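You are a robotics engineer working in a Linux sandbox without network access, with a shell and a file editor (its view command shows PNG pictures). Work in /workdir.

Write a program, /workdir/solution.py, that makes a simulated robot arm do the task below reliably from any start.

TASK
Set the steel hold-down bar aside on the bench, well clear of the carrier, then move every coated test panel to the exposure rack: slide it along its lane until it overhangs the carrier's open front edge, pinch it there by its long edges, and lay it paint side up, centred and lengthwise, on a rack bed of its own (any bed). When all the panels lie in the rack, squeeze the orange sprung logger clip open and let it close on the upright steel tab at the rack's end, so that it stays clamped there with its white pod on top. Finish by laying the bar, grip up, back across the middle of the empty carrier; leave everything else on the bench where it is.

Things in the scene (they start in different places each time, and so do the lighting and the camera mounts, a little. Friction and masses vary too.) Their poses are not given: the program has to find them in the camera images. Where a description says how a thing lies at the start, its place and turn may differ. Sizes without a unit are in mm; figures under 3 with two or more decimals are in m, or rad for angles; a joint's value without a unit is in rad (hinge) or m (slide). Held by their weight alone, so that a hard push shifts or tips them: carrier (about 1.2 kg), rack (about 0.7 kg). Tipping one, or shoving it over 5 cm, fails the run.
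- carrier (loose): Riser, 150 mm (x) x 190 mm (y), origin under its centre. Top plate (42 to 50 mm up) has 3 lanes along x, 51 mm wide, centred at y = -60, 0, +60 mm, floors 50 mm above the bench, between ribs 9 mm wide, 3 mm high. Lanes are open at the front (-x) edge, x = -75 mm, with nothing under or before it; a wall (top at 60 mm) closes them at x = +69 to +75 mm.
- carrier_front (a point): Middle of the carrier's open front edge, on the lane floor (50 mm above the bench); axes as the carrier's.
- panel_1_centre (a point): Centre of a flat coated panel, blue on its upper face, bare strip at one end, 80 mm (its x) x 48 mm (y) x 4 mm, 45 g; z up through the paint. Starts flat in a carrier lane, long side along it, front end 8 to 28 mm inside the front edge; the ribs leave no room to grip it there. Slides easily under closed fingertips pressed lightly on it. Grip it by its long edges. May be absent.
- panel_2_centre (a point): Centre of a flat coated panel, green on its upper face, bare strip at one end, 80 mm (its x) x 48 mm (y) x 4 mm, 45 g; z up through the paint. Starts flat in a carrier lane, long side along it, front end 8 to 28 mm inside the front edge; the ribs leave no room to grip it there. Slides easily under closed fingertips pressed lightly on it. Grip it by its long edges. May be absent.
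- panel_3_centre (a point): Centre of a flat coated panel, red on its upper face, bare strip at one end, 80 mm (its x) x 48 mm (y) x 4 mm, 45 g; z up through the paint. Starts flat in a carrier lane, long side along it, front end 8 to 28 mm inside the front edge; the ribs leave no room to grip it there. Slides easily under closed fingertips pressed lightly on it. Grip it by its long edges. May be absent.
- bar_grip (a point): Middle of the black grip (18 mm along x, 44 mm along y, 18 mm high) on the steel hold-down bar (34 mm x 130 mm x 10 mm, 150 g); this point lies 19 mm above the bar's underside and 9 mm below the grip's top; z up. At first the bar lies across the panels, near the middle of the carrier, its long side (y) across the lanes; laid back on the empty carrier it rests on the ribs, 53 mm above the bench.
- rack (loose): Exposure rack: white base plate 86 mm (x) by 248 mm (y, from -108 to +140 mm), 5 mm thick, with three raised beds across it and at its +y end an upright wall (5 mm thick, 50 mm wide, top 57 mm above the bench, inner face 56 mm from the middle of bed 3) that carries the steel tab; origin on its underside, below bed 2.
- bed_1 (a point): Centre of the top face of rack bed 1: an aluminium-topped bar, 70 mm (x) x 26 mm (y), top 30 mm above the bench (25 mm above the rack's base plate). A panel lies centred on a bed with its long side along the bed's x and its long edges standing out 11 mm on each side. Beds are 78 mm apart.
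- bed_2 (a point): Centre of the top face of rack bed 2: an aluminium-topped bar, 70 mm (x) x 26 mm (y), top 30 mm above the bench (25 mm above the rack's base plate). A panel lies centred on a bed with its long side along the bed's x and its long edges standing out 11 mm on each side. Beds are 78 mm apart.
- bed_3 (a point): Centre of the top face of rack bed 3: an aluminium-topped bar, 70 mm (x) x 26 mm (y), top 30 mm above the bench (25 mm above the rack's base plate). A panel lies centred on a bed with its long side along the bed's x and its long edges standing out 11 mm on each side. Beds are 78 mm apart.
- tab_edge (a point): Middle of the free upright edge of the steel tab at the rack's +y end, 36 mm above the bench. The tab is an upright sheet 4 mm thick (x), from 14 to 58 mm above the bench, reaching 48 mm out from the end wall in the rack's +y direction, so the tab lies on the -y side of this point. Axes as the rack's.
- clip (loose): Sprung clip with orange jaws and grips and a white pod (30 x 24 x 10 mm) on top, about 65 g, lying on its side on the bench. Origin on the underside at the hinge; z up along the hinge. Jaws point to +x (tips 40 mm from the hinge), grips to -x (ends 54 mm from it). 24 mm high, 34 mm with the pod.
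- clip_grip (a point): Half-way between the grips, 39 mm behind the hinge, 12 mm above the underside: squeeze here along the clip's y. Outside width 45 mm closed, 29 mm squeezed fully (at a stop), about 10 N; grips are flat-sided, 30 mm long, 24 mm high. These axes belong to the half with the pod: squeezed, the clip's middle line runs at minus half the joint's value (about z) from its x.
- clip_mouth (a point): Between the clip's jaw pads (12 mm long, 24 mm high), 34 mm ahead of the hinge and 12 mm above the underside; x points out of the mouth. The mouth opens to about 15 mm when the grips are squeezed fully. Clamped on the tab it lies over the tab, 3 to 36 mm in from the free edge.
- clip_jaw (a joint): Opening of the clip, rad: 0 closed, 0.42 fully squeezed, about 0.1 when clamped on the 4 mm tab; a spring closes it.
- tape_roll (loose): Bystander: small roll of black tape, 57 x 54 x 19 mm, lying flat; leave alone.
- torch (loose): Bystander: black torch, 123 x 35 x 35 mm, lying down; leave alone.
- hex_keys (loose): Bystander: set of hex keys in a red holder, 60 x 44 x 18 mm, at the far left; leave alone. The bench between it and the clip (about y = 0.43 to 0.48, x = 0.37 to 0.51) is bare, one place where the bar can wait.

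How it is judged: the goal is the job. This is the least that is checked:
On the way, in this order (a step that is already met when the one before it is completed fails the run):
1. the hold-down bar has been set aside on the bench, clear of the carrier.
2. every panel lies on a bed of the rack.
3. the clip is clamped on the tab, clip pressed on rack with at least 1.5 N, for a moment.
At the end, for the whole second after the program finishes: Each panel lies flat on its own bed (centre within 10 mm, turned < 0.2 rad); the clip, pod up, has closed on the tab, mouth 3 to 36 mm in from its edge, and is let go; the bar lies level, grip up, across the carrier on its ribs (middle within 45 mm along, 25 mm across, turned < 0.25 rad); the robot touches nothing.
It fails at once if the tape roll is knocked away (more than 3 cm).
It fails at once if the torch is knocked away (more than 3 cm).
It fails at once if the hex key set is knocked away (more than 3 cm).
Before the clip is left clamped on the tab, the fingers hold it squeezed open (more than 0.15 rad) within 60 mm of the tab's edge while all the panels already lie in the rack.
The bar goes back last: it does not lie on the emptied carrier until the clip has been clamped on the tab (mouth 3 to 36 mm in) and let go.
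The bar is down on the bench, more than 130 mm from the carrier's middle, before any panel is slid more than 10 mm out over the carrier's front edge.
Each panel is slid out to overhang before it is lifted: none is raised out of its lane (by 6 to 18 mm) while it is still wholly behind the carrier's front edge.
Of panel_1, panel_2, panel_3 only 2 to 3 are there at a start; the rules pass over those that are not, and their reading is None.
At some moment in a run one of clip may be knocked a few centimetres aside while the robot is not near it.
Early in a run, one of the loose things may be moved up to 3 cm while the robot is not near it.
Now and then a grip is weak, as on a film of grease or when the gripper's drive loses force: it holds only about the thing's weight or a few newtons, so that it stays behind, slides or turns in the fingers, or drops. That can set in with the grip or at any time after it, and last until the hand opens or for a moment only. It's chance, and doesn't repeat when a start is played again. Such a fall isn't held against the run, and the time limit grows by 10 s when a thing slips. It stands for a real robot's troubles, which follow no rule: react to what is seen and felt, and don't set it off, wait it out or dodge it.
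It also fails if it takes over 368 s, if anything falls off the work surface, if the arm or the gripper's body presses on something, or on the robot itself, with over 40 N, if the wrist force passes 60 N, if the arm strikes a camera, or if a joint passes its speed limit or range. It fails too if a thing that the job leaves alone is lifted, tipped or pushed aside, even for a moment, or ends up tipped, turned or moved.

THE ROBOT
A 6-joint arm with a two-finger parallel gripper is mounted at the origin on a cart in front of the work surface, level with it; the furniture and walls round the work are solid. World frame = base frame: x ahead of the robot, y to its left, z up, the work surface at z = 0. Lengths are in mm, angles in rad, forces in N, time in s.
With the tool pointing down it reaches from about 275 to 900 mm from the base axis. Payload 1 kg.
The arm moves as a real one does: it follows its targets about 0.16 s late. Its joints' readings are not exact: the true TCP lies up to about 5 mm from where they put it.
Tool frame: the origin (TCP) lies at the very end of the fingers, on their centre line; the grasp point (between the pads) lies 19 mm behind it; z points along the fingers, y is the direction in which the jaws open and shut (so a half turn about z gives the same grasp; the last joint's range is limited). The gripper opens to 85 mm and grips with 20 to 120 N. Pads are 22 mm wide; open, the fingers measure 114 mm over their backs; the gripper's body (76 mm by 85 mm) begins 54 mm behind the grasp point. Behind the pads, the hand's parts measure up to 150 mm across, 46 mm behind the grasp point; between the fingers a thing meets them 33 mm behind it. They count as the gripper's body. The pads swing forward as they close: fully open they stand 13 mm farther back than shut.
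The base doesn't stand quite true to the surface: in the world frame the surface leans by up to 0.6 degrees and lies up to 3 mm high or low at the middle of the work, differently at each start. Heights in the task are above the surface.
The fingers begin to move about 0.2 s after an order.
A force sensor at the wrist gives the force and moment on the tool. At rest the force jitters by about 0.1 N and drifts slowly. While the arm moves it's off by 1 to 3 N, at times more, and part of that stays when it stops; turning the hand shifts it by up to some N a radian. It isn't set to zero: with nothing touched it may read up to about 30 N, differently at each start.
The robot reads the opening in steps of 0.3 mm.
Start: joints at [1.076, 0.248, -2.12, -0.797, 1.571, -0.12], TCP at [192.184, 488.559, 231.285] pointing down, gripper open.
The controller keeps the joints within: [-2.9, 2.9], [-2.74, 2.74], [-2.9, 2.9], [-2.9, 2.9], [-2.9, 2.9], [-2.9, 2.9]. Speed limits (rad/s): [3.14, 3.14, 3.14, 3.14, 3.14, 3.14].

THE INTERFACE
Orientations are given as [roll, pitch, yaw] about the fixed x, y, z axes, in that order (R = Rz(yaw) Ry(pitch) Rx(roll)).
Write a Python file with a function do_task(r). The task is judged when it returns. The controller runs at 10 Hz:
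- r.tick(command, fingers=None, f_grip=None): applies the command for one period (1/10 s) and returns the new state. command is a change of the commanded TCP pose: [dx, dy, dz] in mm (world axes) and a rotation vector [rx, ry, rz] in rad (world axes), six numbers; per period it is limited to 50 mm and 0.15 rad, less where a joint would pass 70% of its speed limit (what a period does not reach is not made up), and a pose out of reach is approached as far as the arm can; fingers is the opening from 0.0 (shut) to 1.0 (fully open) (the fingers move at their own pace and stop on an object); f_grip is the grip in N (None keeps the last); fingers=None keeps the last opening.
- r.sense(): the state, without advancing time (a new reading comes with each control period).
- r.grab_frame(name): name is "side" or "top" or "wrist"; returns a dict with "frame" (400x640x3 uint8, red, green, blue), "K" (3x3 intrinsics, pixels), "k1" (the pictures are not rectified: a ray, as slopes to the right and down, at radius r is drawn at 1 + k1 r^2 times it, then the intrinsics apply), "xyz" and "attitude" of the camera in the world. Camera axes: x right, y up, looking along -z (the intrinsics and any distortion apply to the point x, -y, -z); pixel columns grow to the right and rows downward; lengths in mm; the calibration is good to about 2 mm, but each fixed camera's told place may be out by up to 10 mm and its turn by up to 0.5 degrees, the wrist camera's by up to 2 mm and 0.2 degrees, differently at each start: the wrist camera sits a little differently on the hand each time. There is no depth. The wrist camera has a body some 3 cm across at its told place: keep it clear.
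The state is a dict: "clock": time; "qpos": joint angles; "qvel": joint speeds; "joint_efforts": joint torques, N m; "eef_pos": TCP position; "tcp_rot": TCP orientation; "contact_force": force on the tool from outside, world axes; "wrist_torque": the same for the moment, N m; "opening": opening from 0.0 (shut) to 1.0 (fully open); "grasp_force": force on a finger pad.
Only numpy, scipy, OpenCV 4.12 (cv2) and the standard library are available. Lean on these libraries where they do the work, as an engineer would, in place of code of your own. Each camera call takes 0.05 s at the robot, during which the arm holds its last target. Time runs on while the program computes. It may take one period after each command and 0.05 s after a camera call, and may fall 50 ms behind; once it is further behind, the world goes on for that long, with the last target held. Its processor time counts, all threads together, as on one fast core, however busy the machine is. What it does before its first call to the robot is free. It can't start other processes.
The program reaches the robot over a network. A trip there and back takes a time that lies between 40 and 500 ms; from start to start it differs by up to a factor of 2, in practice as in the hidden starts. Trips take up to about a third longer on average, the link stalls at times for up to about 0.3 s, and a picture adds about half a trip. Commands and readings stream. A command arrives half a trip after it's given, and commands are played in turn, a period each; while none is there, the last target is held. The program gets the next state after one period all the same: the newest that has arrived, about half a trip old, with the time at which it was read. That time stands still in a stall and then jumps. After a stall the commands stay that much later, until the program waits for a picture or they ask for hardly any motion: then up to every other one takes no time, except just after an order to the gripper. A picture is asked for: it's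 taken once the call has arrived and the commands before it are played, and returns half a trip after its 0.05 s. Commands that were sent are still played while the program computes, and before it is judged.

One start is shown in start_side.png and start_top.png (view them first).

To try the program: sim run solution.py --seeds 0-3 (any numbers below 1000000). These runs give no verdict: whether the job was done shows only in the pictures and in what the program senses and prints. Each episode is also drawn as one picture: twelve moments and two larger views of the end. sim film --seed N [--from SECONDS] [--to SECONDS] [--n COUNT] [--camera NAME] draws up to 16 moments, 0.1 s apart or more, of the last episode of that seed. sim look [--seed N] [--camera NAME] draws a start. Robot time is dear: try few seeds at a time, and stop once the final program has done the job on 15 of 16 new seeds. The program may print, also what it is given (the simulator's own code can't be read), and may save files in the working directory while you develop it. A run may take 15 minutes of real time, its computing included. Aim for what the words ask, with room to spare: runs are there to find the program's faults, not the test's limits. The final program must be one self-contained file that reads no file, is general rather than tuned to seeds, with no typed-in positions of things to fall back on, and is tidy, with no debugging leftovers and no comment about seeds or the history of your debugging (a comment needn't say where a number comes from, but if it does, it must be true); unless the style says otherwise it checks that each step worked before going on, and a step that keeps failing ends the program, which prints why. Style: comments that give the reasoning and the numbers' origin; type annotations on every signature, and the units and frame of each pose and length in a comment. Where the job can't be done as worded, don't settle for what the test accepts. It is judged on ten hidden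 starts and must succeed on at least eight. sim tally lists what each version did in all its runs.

View /workdir/start_side.png

View /workdir/start_top.png

```bash
cd /workdir; ls -la; sim --help; sim run --help; sim look --help; sim film --help; nproc; python3 -V
```

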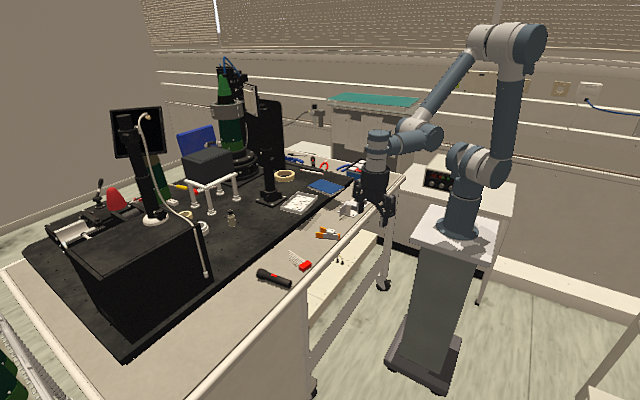

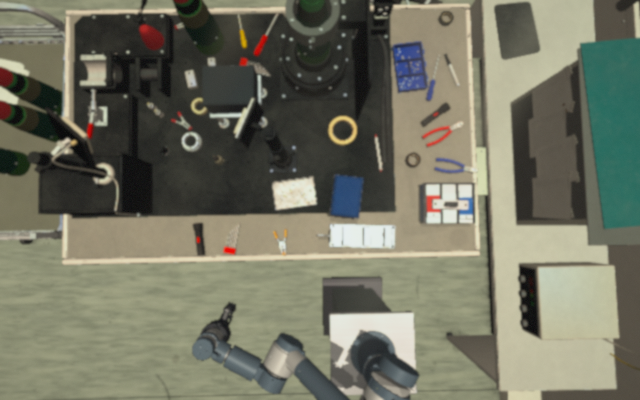

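```text
total 716
drwxr-xr-x  3 agent agent   4096 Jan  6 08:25 .
drwxr-xr-x 23 root  root    4096 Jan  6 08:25 ..
drwxr-xr-x  2 agent agent   4096 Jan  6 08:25 pics
-rw-r--r--  1 agent agent 391333 Jan  1  1970 start_side.png
-rw-r--r--  1 agent agent 324555 Jan  1  1970 start_top.png
usage: sim [-h] {run,look,film,tally} ...

positional arguments:
  {run,look,film,tally}

options:
  -h, --help            show this help message and exit
usage: sim run [-h] [--seeds SEEDS] [--film] program

positional arguments:
  program

options:
  -h, --help     show this help message and exit
  --seeds SEEDS
  --film
usage: sim look [-h] [--seed SEED] [--camera CAMERA]

options:
  -h, --help       show this help message and exit
  --seed SEED
  --camera CAMERA
usage: sim film [-h] [--seed SEED] [--from START] [--to STOP] [--n N]
                [--camera CAMERA]

options:
  -h, --help       show this help message and exit
  --seed SEED
  --from START
  --to STOP
  --n N
  --camera CAMERA
4
Python 3.13.15
```

```bash
cd /workdir; for s in 0 1 2 3; do sim look --seed $s --camera top; done; sim look --seed 0 --camera wrist; sim look --seed 0; ls pics; python3 -c "import cv2,scipy,numpy;print(cv2.__version__,scipy.__version__,numpy.__version__)"; pip list 2>/dev/null
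```

```bash
cd /workdir; mkdir -p dev; cat > dev/p0.py <<'E'
import numpy as np, cv2, pickle
def do_task(r):
    s=r.sense(); print(s)
    out={}
    for n in ['top','side','wrist']:
        f=r.grab_frame(n); out[n]=f
        print(n,{k:v for k,v in f.items() if k!='frame'})
    pickle.dump((s,out),open('dev/p0.pkl','wb'))
    print([a for a in dir(r)])
E
sim run dev/p0.py --seeds 0
```

```text
picture: /workdir/pics/look_1.png
picture: /workdir/pics/look_2.png
picture: /workdir/pics/look_3.png
picture: /workdir/pics/look_4.png
picture: /workdir/pics/look_5.png
picture: /workdir/pics/look_6.png
look_1.png
look_2.png
look_3.png
look_4.png
look_5.png
look_6.png
4.12.0 1.16.1 2.3.5
```

```text
seed 0: ran (2.26 s)
  peaks (forces smoothed over 0.04 s; joint_speed as a share of its limit): {'wrist_N': 0.04, 'joint_speed': 0.0}
  printed:
    {'clock': 0.0, 'qpos': array([ 1.07590357,  0.25335466, -2.12016253, -0.79067   ,  1.57081288,
           -0.12012154]), 'qvel': array([ 0.00024067,  0.00011715, -0.00127484,  0.00018585, -0.00142349,
            0.00023542]), 'joint_efforts': array([-5.70415461e-03, -2.09928659e+01,  1.55889418e+01, -3.52947240e+00,
           -8.35465246e-03,  1.30466778e-02]), 'eef_pos': array([191.29835502, 486.92759729, 227.09239623]), 'tcp_rot': array([-3.14013206,  0.01196204,  1.19603375]), 'contact_force': array([ 3.09554908,  5.94173759, -9.95190569]), 'wrist_torque': array([ 0.14599472, -0.18366759, -0.06330128]), 'grasp_force': 0.0, 'opening': 1.0014754098360654}
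    top {'K': array([[369.67234353,   0.        , 318.87304982],
           [  0.        , 369.67234353, 205.06393725],
           [  0.        ,   0.        ,   1.        ]]), 'k1': 0.007840858664889405, 'xyz': array([ 491.54292669,  215.46795277, 1415.94391942]), 'attitude': array([ 0.0611565 ,  0.00437157, -1.57095425])}
    side {'K': array([[298.08700093,   0.        , 316.87100206],
           [  0.        , 298.08700093, 199.57227006],
           [  0.        ,   0.        ,   1.        ]]), 'k1': -0.043994609121426984, 'xyz': array([-102.69267144, 1172.34674967,  692.03517587]), 'attitude': array([ 1.0834923 ,  0.01528901, -2.56048629])}
    wrist {'K': array([[282.58478944,   0.        , 317.55471976],
           [  0.        , 282.58478944, 196.70224582],
           [  0.        ,   0.        ,   1.        ]]), 'k1': -0.04073147571280877, 'xyz': array([231.01443035, 545.63905223, 368.8702995 ]), 'attitude': array([-0.28020341,  0.00132143, -0.37525792])}
    ['MotionError', '__class__', '__delattr__', '__dict__', '__dir__', '__doc__', '__eq__', '__format__', '__ge__', '__getattribute__', '__getstate__', '__gt__', '__hash__', '__init__', '__init_subclass__', '__le__', '__lt__', '__module__', '__ne__', '__new__', '__reduce__', '__reduce_ex__', '__repr__', '__setattr__', '__sizeof__', '__str__', '__subclasshook__', '__weakref__', 'grab_frame', 'sense', 'tick']
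1 run
```

```bash
cd /workdir; python3 -c "
import cv2,numpy as np
ims=[cv2.imread(f'pics/look_{i}.png') for i in range(1,5)]
print([i.shape for i in ims])
o=np.vstack([cv2.resize(i[140:275,170:500],None,fx=3.5,fy=3.5,interpolation=cv2.INTER_CUBIC) for i in ims]);cv2.imwrite('dev/a.png',o)"
```

View /workdir/dev/a.png

View /workdir/pics/look_5.png

```text
[(400, 640, 3), (400, 640, 3), (400, 640, 3), (400, 640, 3)]
```

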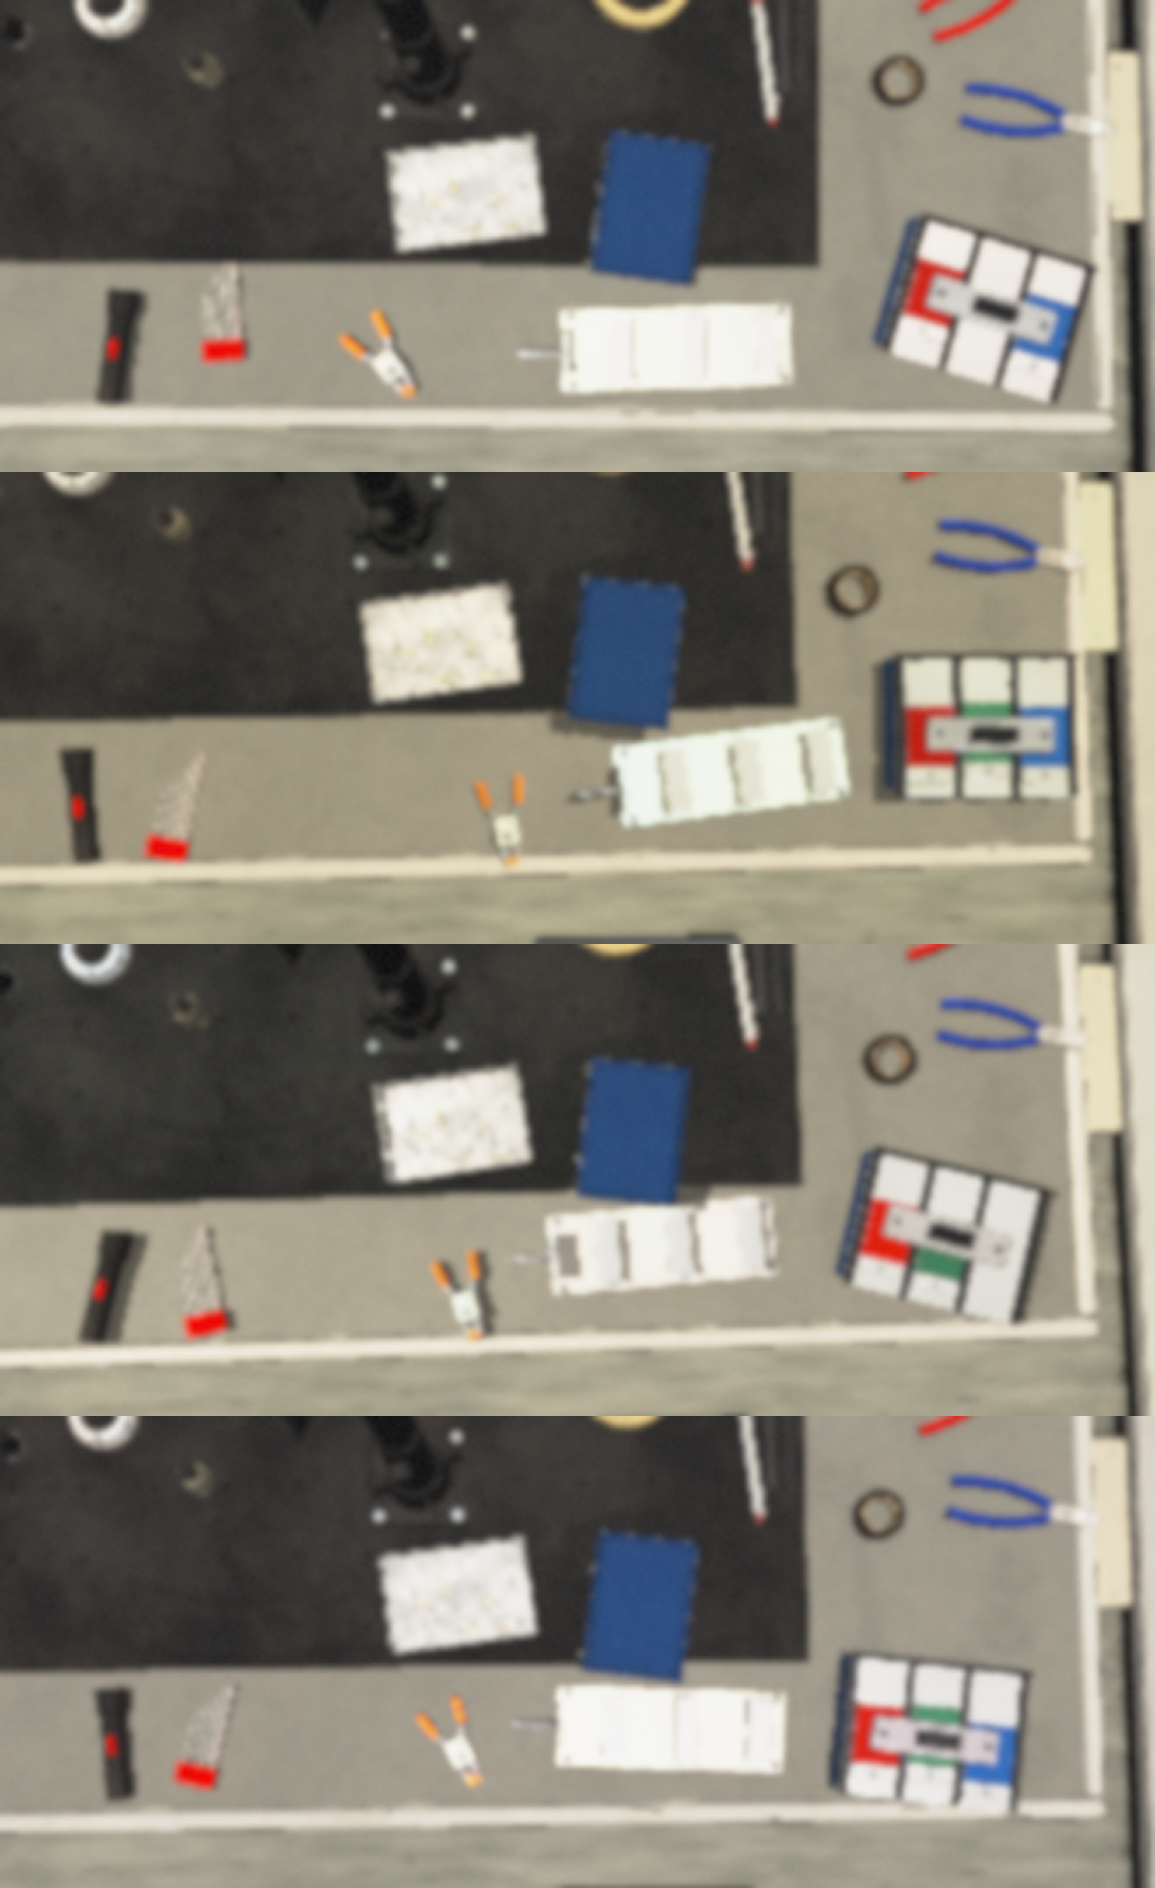

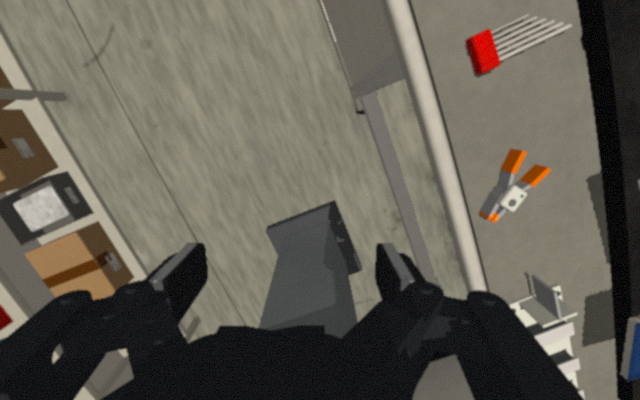

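```bash
cd /workdir; cat > dev/u.py <<'E'
import numpy as np, cv2, pickle
from scipy.spatial.transform import Rotation as Ro
def R(e): return Ro.from_euler('xyz',e).as_matrix()
def proj(f,P):
    p=(np.asarray(P,float)-f['xyz'])@R(f['attitude'])
    u=p[...,0]/-p[...,2]; v=p[...,1]/p[...,2]
    d=1+f['k1']*(u*u+v*v);K=f['K']
    return np.stack([K[0,0]*u*d+K[0,2],K[1,1]*v*d+K[1,2]],-1)
def ortho(f,x0,x1,y0,y1,z,s):
    X,Y=np.meshgrid(np.arange(x1,x0,-1/s),np.arange(y1,y0,-1/s),indexing='ij')
    m=proj(f,np.stack([X,Y,X*0+z],-1)).astype('f4')
    im=cv2.remap(f['frame'],m[...,0],m[...,1],cv2.INTER_CUBIC)[...,::-1].copy()
    for x in range(int(np.ceil(x0/50))*50,x1,50):
        cv2.putText(im,str(x),(0,int((x1-x)*s)),0,.4,(0,255,255));cv2.line(im,(0,int((x1-x)*s)),(40,int((x1-x)*s)),(0,255,255))
    for y in range(int(np.ceil(y0/100))*100,y1,100):
        cv2.putText(im,str(y),(int((y1-y)*s),25),0,.4,(0,255,255));cv2.line(im,(int((y1-y)*s),0),(int((y1-y)*s),12),(0,255,255))
    return im
E
cd dev; python3 -c "
from u import *
s,o=pickle.load(open('p0.pkl','rb'))
cv2.imwrite('a.png',ortho(o['top'],250,800,-450,750,0,1.2))
Rt=R(s['tcp_rot']);f=o['wrist']
print(Rt.T@(f['xyz']-s['eef_pos']));print(Rt.T@R(f['attitude']))
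"
```

View /workdir/dev/a.png

```text
[  67.47383204   15.25985113 -142.61765098]
[[-4.79502241e-04  9.64238547e-01  2.65035460e-01]
 [ 9.99999876e-01  4.97692907e-04 -1.48094768e-06]
 [-1.33334256e-04  2.65035426e-01 -9.64238666e-01]]
```

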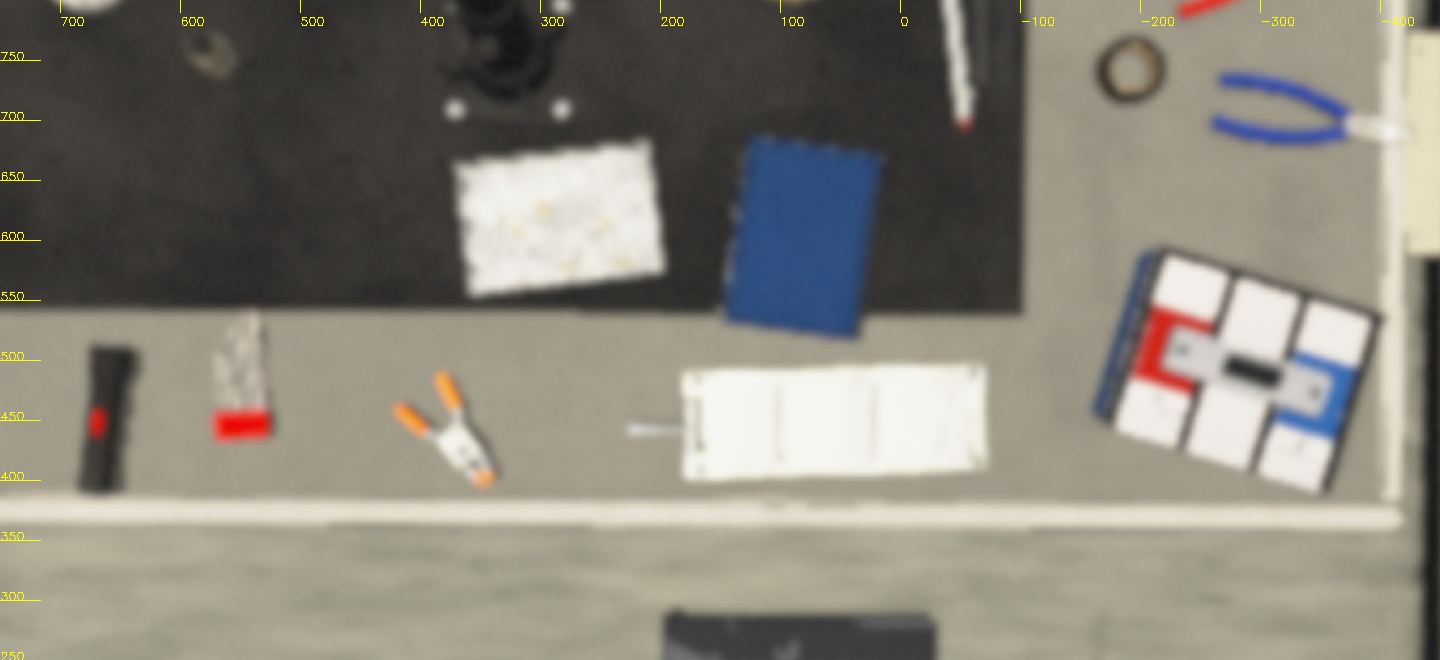

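```bash
cd /workdir; cat > dev/p1.py <<'E'
import numpy as np, cv2, pickle, time
from scipy.spatial.transform import Rotation as Ro
def do_task(r):
    s=r.sense()
    st={'p':s['eef_pos'].copy(),'R':Ro.from_euler('xyz',s['tcp_rot'])}
    log=[];out=[]
    def go(p,yaw,pitch=0):
        Rt=Ro.from_euler('xyz',[np.pi,pitch,yaw]); d=np.array(p)-st['p']; w=(Rt*st['R'].inv()).as_rotvec()
        n=int(max(np.linalg.norm(d)/20,np.linalg.norm(w)/.07,2)*1.5)
        u=np.linspace(0,1,n+1);u=np.diff(u*u*(3-2*u))
        for k in u: log.append(r.tick(np.r_[d*k,w*k]))
        for k in range(10): log.append(r.tick(np.zeros(6)))
        st['p']=np.array(p,float);st['R']=Rt
        s=r.sense();f=r.grab_frame('wrist');Rm=Ro.from_euler('xyz',s['tcp_rot'])
        print(round(s['clock'],2),p,s['eef_pos'].round(2),s['tcp_rot'].round(4),s['qpos'].round(3),s['contact_force'].round(1),Rm.inv().apply(f['xyz']-s['eef_pos']).round(2),(Rm.inv()*Ro.from_euler('xyz',f['attitude'])).as_euler('xyz').round(4))
        out.append((s,f))
    top=r.grab_frame('top')
    go([400,450,200],0.5)
    go([400,330,120],0)
    go([400,200,120],0)
    go([400,50,150],0)
    go([440,50,150],-1.57)
    go([420,-250,170],0)
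    go([380,-250,120],0)
    go([450,-250,170],1.57)
    for i in range(15): log.append(r.tick(np.zeros(6),0.0))
    go([420,-250,170],0)
    pickle.dump((top,out,log),open('dev/p1_%d.pkl'%int(top['xyz'][0]*100),'wb'))
E
sim run dev/p1.py --seeds 1-2; ls dev
```

```text
seed 1: ran (33.39 s)
  peaks (forces smoothed over 0.04 s; joint_speed as a share of its limit): {'wrist_N': 1.25, 'joint_speed': 0.32}
  printed:
    2.82 [400, 450, 200] [402.38 454.38 206.91] [ 3.1393 -0.0184  0.5   ] [ 0.745  0.448 -1.916 -0.811  1.564  0.245] [-0.1 -5.8 -2.7] [  67.44   15.29 -142.53] [2.8732e+00 1.0000e-04 1.5713e+00]
    5.17 [400, 330, 120] [402.43 334.43 126.95] [ 3.1394 -0.0184 -0.    ] [ 0.578  0.502 -2.236 -1.182  1.559  0.578] [-0.4 -5.5 -2.5] [  67.43   15.31 -142.5 ] [2.8731e+00 2.0000e-04 1.5713e+00]
    7.41 [400, 200, 120] [402.42 204.41 126.9 ] [ 3.1393e+00 -1.8400e-02  1.0000e-04] [ 0.334  0.423 -2.454 -1.323  1.563  0.334] [-0.3 -5.6 -2.6] [  67.43   15.31 -142.54] [2.8732e+00 1.0000e-04 1.5714e+00]
    9.85 [400, 50, 150] [402.35  54.42 156.81] [ 3.1394e+00 -1.8200e-02  1.0000e-04] [-0.02   0.252 -2.561 -1.261  1.569 -0.02 ] [-0.4 -5.4 -2.5] [  67.41   15.3  -142.54] [2.8731e+00 1.0000e-04 1.5714e+00]
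    14.49 [440, 50, 150] [442.4   54.37 156.89] [ 3.1393 -0.0183 -1.57  ] [-0.01   0.303 -2.43  -1.16   1.552  1.56 ] [-0.7 -4.1 -2.6] [  67.43   15.25 -142.55] [2.8732e+00 1.0000e-04 1.5713e+00]
    19.14 [420, -250, 170] [ 422.4  -245.65  176.88] [ 3.1393 -0.0183 -0.    ] [-0.66   0.311 -2.304 -1.061  1.58  -0.66 ] [-0.2 -5.7 -2.6] [  67.43   15.26 -142.55] [2.8732e+00 1.0000e-04 1.5713e+00]
    20.85 [380, -250, 120] [ 382.56 -245.72  127.02] [ 3.1392 -0.0186  0.    ] [-0.715  0.425 -2.445 -1.314  1.581 -0.715] [-0.3 -5.9 -2.5] [  67.34   15.23 -142.44] [ 2.8731 -0.      1.5713]
    25.51 [450, -250, 170] [ 452.41 -245.64  176.88] [ 3.1393 -0.0184  1.57  ] [-0.627  0.351 -2.208 -0.979  1.587 -2.197] [ 1.4 -5.2 -2.6] [  67.42   15.26 -142.55] [2.8732e+00 1.0000e-04 1.5713e+00]
    31.64 [420, -250, 170] [ 422.42 -245.64  176.9 ] [ 3.1393e+00 -1.8400e-02 -1.0000e-04] [-0.66   0.311 -2.304 -1.061  1.58  -0.66 ] [-0.2 -5.6 -2.5] [  67.42   15.26 -142.55] [2.8732e+00 1.0000e-04 1.5713e+00]
seed 2: ran (35.09 s)
  peaks (forces smoothed over 0.04 s; joint_speed as a share of its limit): {'wrist_N': 1.3, 'joint_speed': 0.32}
  printed:
    2.92 [400, 450, 200] [402.09 454.03 203.99] [ 3.1401 -0.0128  0.5001] [ 0.744  0.453 -1.916 -0.811  1.566  0.244] [-0.4 -2.4 -8.5] [  67.47   15.33 -142.5 ] [2.8731e+00 1.0000e-04 1.5714e+00]
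    5.42 [400, 330, 120] [402.22 334.09 124.06] [ 3.1402e+00 -1.3000e-02  1.0000e-04] [ 0.576  0.509 -2.236 -1.184  1.563  0.576] [-0.8 -2.3 -8.4] [  67.41   15.35 -142.43] [2.8730e+00 2.0000e-04 1.5714e+00]
    7.86 [400, 200, 120] [402.15 204.08 123.94] [ 3.1401e+00 -1.2800e-02  2.0000e-04] [ 0.332  0.431 -2.453 -1.325  1.565  0.332] [-0.7 -2.3 -8.5] [  67.44   15.36 -142.54] [2.8732e+00 1.0000e-04 1.5715e+00]
    10.47 [400, 50, 150] [402.1   54.07 153.88] [ 3.1402e+00 -1.2600e-02  2.0000e-04] [-0.021  0.261 -2.561 -1.264  1.57  -0.022] [-0.6 -2.4 -8.6] [  67.41   15.33 -142.53] [2.8731e+00 1.0000e-04 1.5714e+00]
    15.24 [440, 50, 150] [442.14  54.   153.94] [ 3.14   -0.0127 -1.57  ] [-0.014  0.313 -2.435 -1.175  1.558  1.556] [-1.1 -2.  -8.5] [  67.44   15.25 -142.55] [2.8732e+00 1.0000e-04 1.5713e+00]
    20.07 [420, -250, 170] [ 422.12 -245.98  173.92] [ 3.14e+00 -1.26e-02  1.00e-04] [-0.66   0.319 -2.303 -1.062  1.577 -0.66 ] [-0.6 -2.3 -8.4] [  67.44   15.31 -142.56] [2.8733 0.     1.5713]
    21.96 [380, -250, 120] [ 382.42 -246.15  124.18] [ 3.1398e+00 -1.3100e-02  2.0000e-04] [-0.714  0.433 -2.442 -1.316  1.578 -0.714] [-0.5 -2.7 -8.3] [  67.25   15.2  -142.3 ] [ 2.8729e+00 -2.0000e-04  1.5714e+00]
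    26.8 [450, -250, 170] [ 452.14 -245.99  173.91] [ 3.1401 -0.0128  1.57  ] [-0.626  0.359 -2.212 -0.995  1.582 -2.196] [-0.5 -2.3 -8.6] [  67.41   15.27 -142.56] [2.8731e+00 1.0000e-04 1.5713e+00]
    33.11 [420, -250, 170] [ 422.17 -246.03  173.95] [ 3.1401 -0.0127 -0.    ] [-0.66   0.319 -2.303 -1.062  1.577 -0.66 ] [-0.6 -2.3 -8.3] [  67.41   15.25 -142.54] [2.8732e+00 2.0000e-04 1.5713e+00]
seed 1 drawn, picture: /workdir/pics/film_3_1.png
seed 2 drawn, picture: /workdir/pics/film_3_2.png
2 run
a.png
p0.pkl
p0.py
p1.py
p1_47337.pkl
p1_49776.pkl
u.py
```

```bash
cd /workdir/dev; python3 -c "
from u import *
for n,o in (('p1_47337.pkl','a'),('p1_49776.pkl','b')):
  top,out,log=pickle.load(open(n,'rb'))
  ims=[f['frame'][...,::-1] for s,f in out]
  cv2.imwrite(o+'.png',np.vstack([np.hstack(ims[i:i+3]) for i in (0,3,6)]))
  print(out[0][1]['K'],out[0][1]['k1'])
  print([ (round(l['clock'],2),round(l['opening'],3)) for l in log[-62:-44]])
  print([ (round(l['clock'],2),l['eef_pos'].round(1)) for l in log[:30]])
"
```

View /workdir/dev/a.png

View /workdir/dev/b.png

View /workdir/pics/film_3_1.png

```text
[[282.58478944   0.         317.55471976]
 [  0.         282.58478944 196.70224582]
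 [  0.           0.           1.        ]] -0.04073147571280877
[(26.37, 1.001), (26.58, 1.001), (26.71, 1.001), (26.8, 1.001), (27.44, 1.001), (27.54, 1.001), (27.65, 1.001), (27.75, 1.001), (27.83, 1.001), (27.95, 0.83), (28.04, 0.677), (28.14, 0.499), (28.26, 0.283), (28.32, 0.174), (28.44, 0.0), (28.53, 0.0), (28.63, 0.0), (28.75, 0.0)]
[(0.42, array([190. , 484.6, 227.4])), (0.53, array([190. , 484.6, 227.4])), (0.62, array([190. , 484.6, 227.4])), (0.72, array([190. , 484.6, 227.4])), (0.82, array([190.8, 484.4, 227.5])), (0.93, array([196.9, 485.6, 230. ])), (0.98, array([202.2, 485.8, 230.4])), (1.13, array([219.3, 483.4, 227.6])), (1.23, array([233.3, 481.4, 225.7])), (1.3, array([242.7, 480.1, 224.5])), (1.43, array([264.4, 476.8, 221.7])), (1.52, array([283.3, 473.7, 219.1])), (1.6, array([297.8, 471.2, 217.1])), (1.73, array([321.9, 467.2, 213.9])), (1.83, array([341.9, 463.9, 211.2])), (1.93, array([359.1, 461.2, 209.1])), (2.03, array([374.3, 459. , 207.6])), (2.13, array([386.4, 457.1, 206.3])), (2.23, array([394.9, 455.4, 204.8])), (2.33, array([399.7, 454.5, 204.3])), (2.41, array([401.2, 454.3, 204.1])), (2.52, array([401.7, 454.2, 204.1])), (2.62, array([401.9, 454.2, 204.1])), (2.72, array([402. , 454.1, 204.1])), (2.83, array([402.1, 454.1, 204. ])), (2.92, array([402.1, 454. , 204. ])), (3.48, array([402.2, 454. , 203.9])), (3.62, array([402.2, 454. , 203.9])), (3.72, array([402.2, 454. , 203.9])), (3.83, array([402.2, 453.9, 203.9]))]
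[[282.58478944   0.         317.55471976]
 [  0.         282.58478944 196.70224582]
 [  0.           0.           1.        ]] -0.04073147571280877
[(25.21, 1.001), (25.31, 1.001), (25.41, 1.001), (25.51, 1.001), (25.95, 1.001), (26.04, 1.001), (26.15, 1.001), (26.23, 1.001), (26.34, 0.83), (26.45, 0.649), (26.55, 0.468), (26.64, 0.3), (26.74, 0.115), (26.8, 0.014), (26.95, 0.0), (27.05, 0.0), (27.15, 0.0), (27.24, 0.0)]
[(0.32, array([189.8, 484.2, 224.4])), (0.41, array([189.8, 484.2, 224.4])), (0.5, array([189.7, 484.1, 224.2])), (0.62, array([190.7, 484.2, 224.7])), (0.7, array([195.3, 484.9, 226.7])), (0.82, array([205.6, 485.3, 228.8])), (0.93, array([218.6, 483.5, 227.5])), (1.02, array([232.4, 481.7, 226.2])), (1.11, array([247.8, 479.4, 224.5])), (1.23, array([269. , 476.1, 222. ])), (1.31, array([285. , 473.5, 220.1])), (1.43, array([307.6, 469.7, 217.3])), (1.5, array([322. , 467.3, 215.6])), (1.62, array([345.1, 463.6, 212.8])), (1.72, array([360.6, 461.2, 211.2])), (1.82, array([376.8, 458.9, 209.8])), (1.93, array([388.4, 457.1, 208.8])), (2.01, array([395.1, 455.7, 207.7])), (2.12, array([400.4, 454.8, 207.1])), (2.23, array([401.7, 454.6, 207. ])), (2.32, array([402.1, 454.6, 207.1])), (2.42, array([402.2, 454.6, 207.1])), (2.52, array([402.3, 454.5, 207. ])), (2.62, array([402.3, 454.4, 207. ])), (2.72, array([402.4, 454.4, 206.9])), (2.82, array([402.4, 454.4, 206.9])), (3.26, array([402.4, 454.3, 206.9])), (3.36, array([402.4, 454.4, 206.9])), (3.47, array([402.7, 454.1, 206.9])), (3.57, array([403.1, 452.3, 205.9]))]
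```

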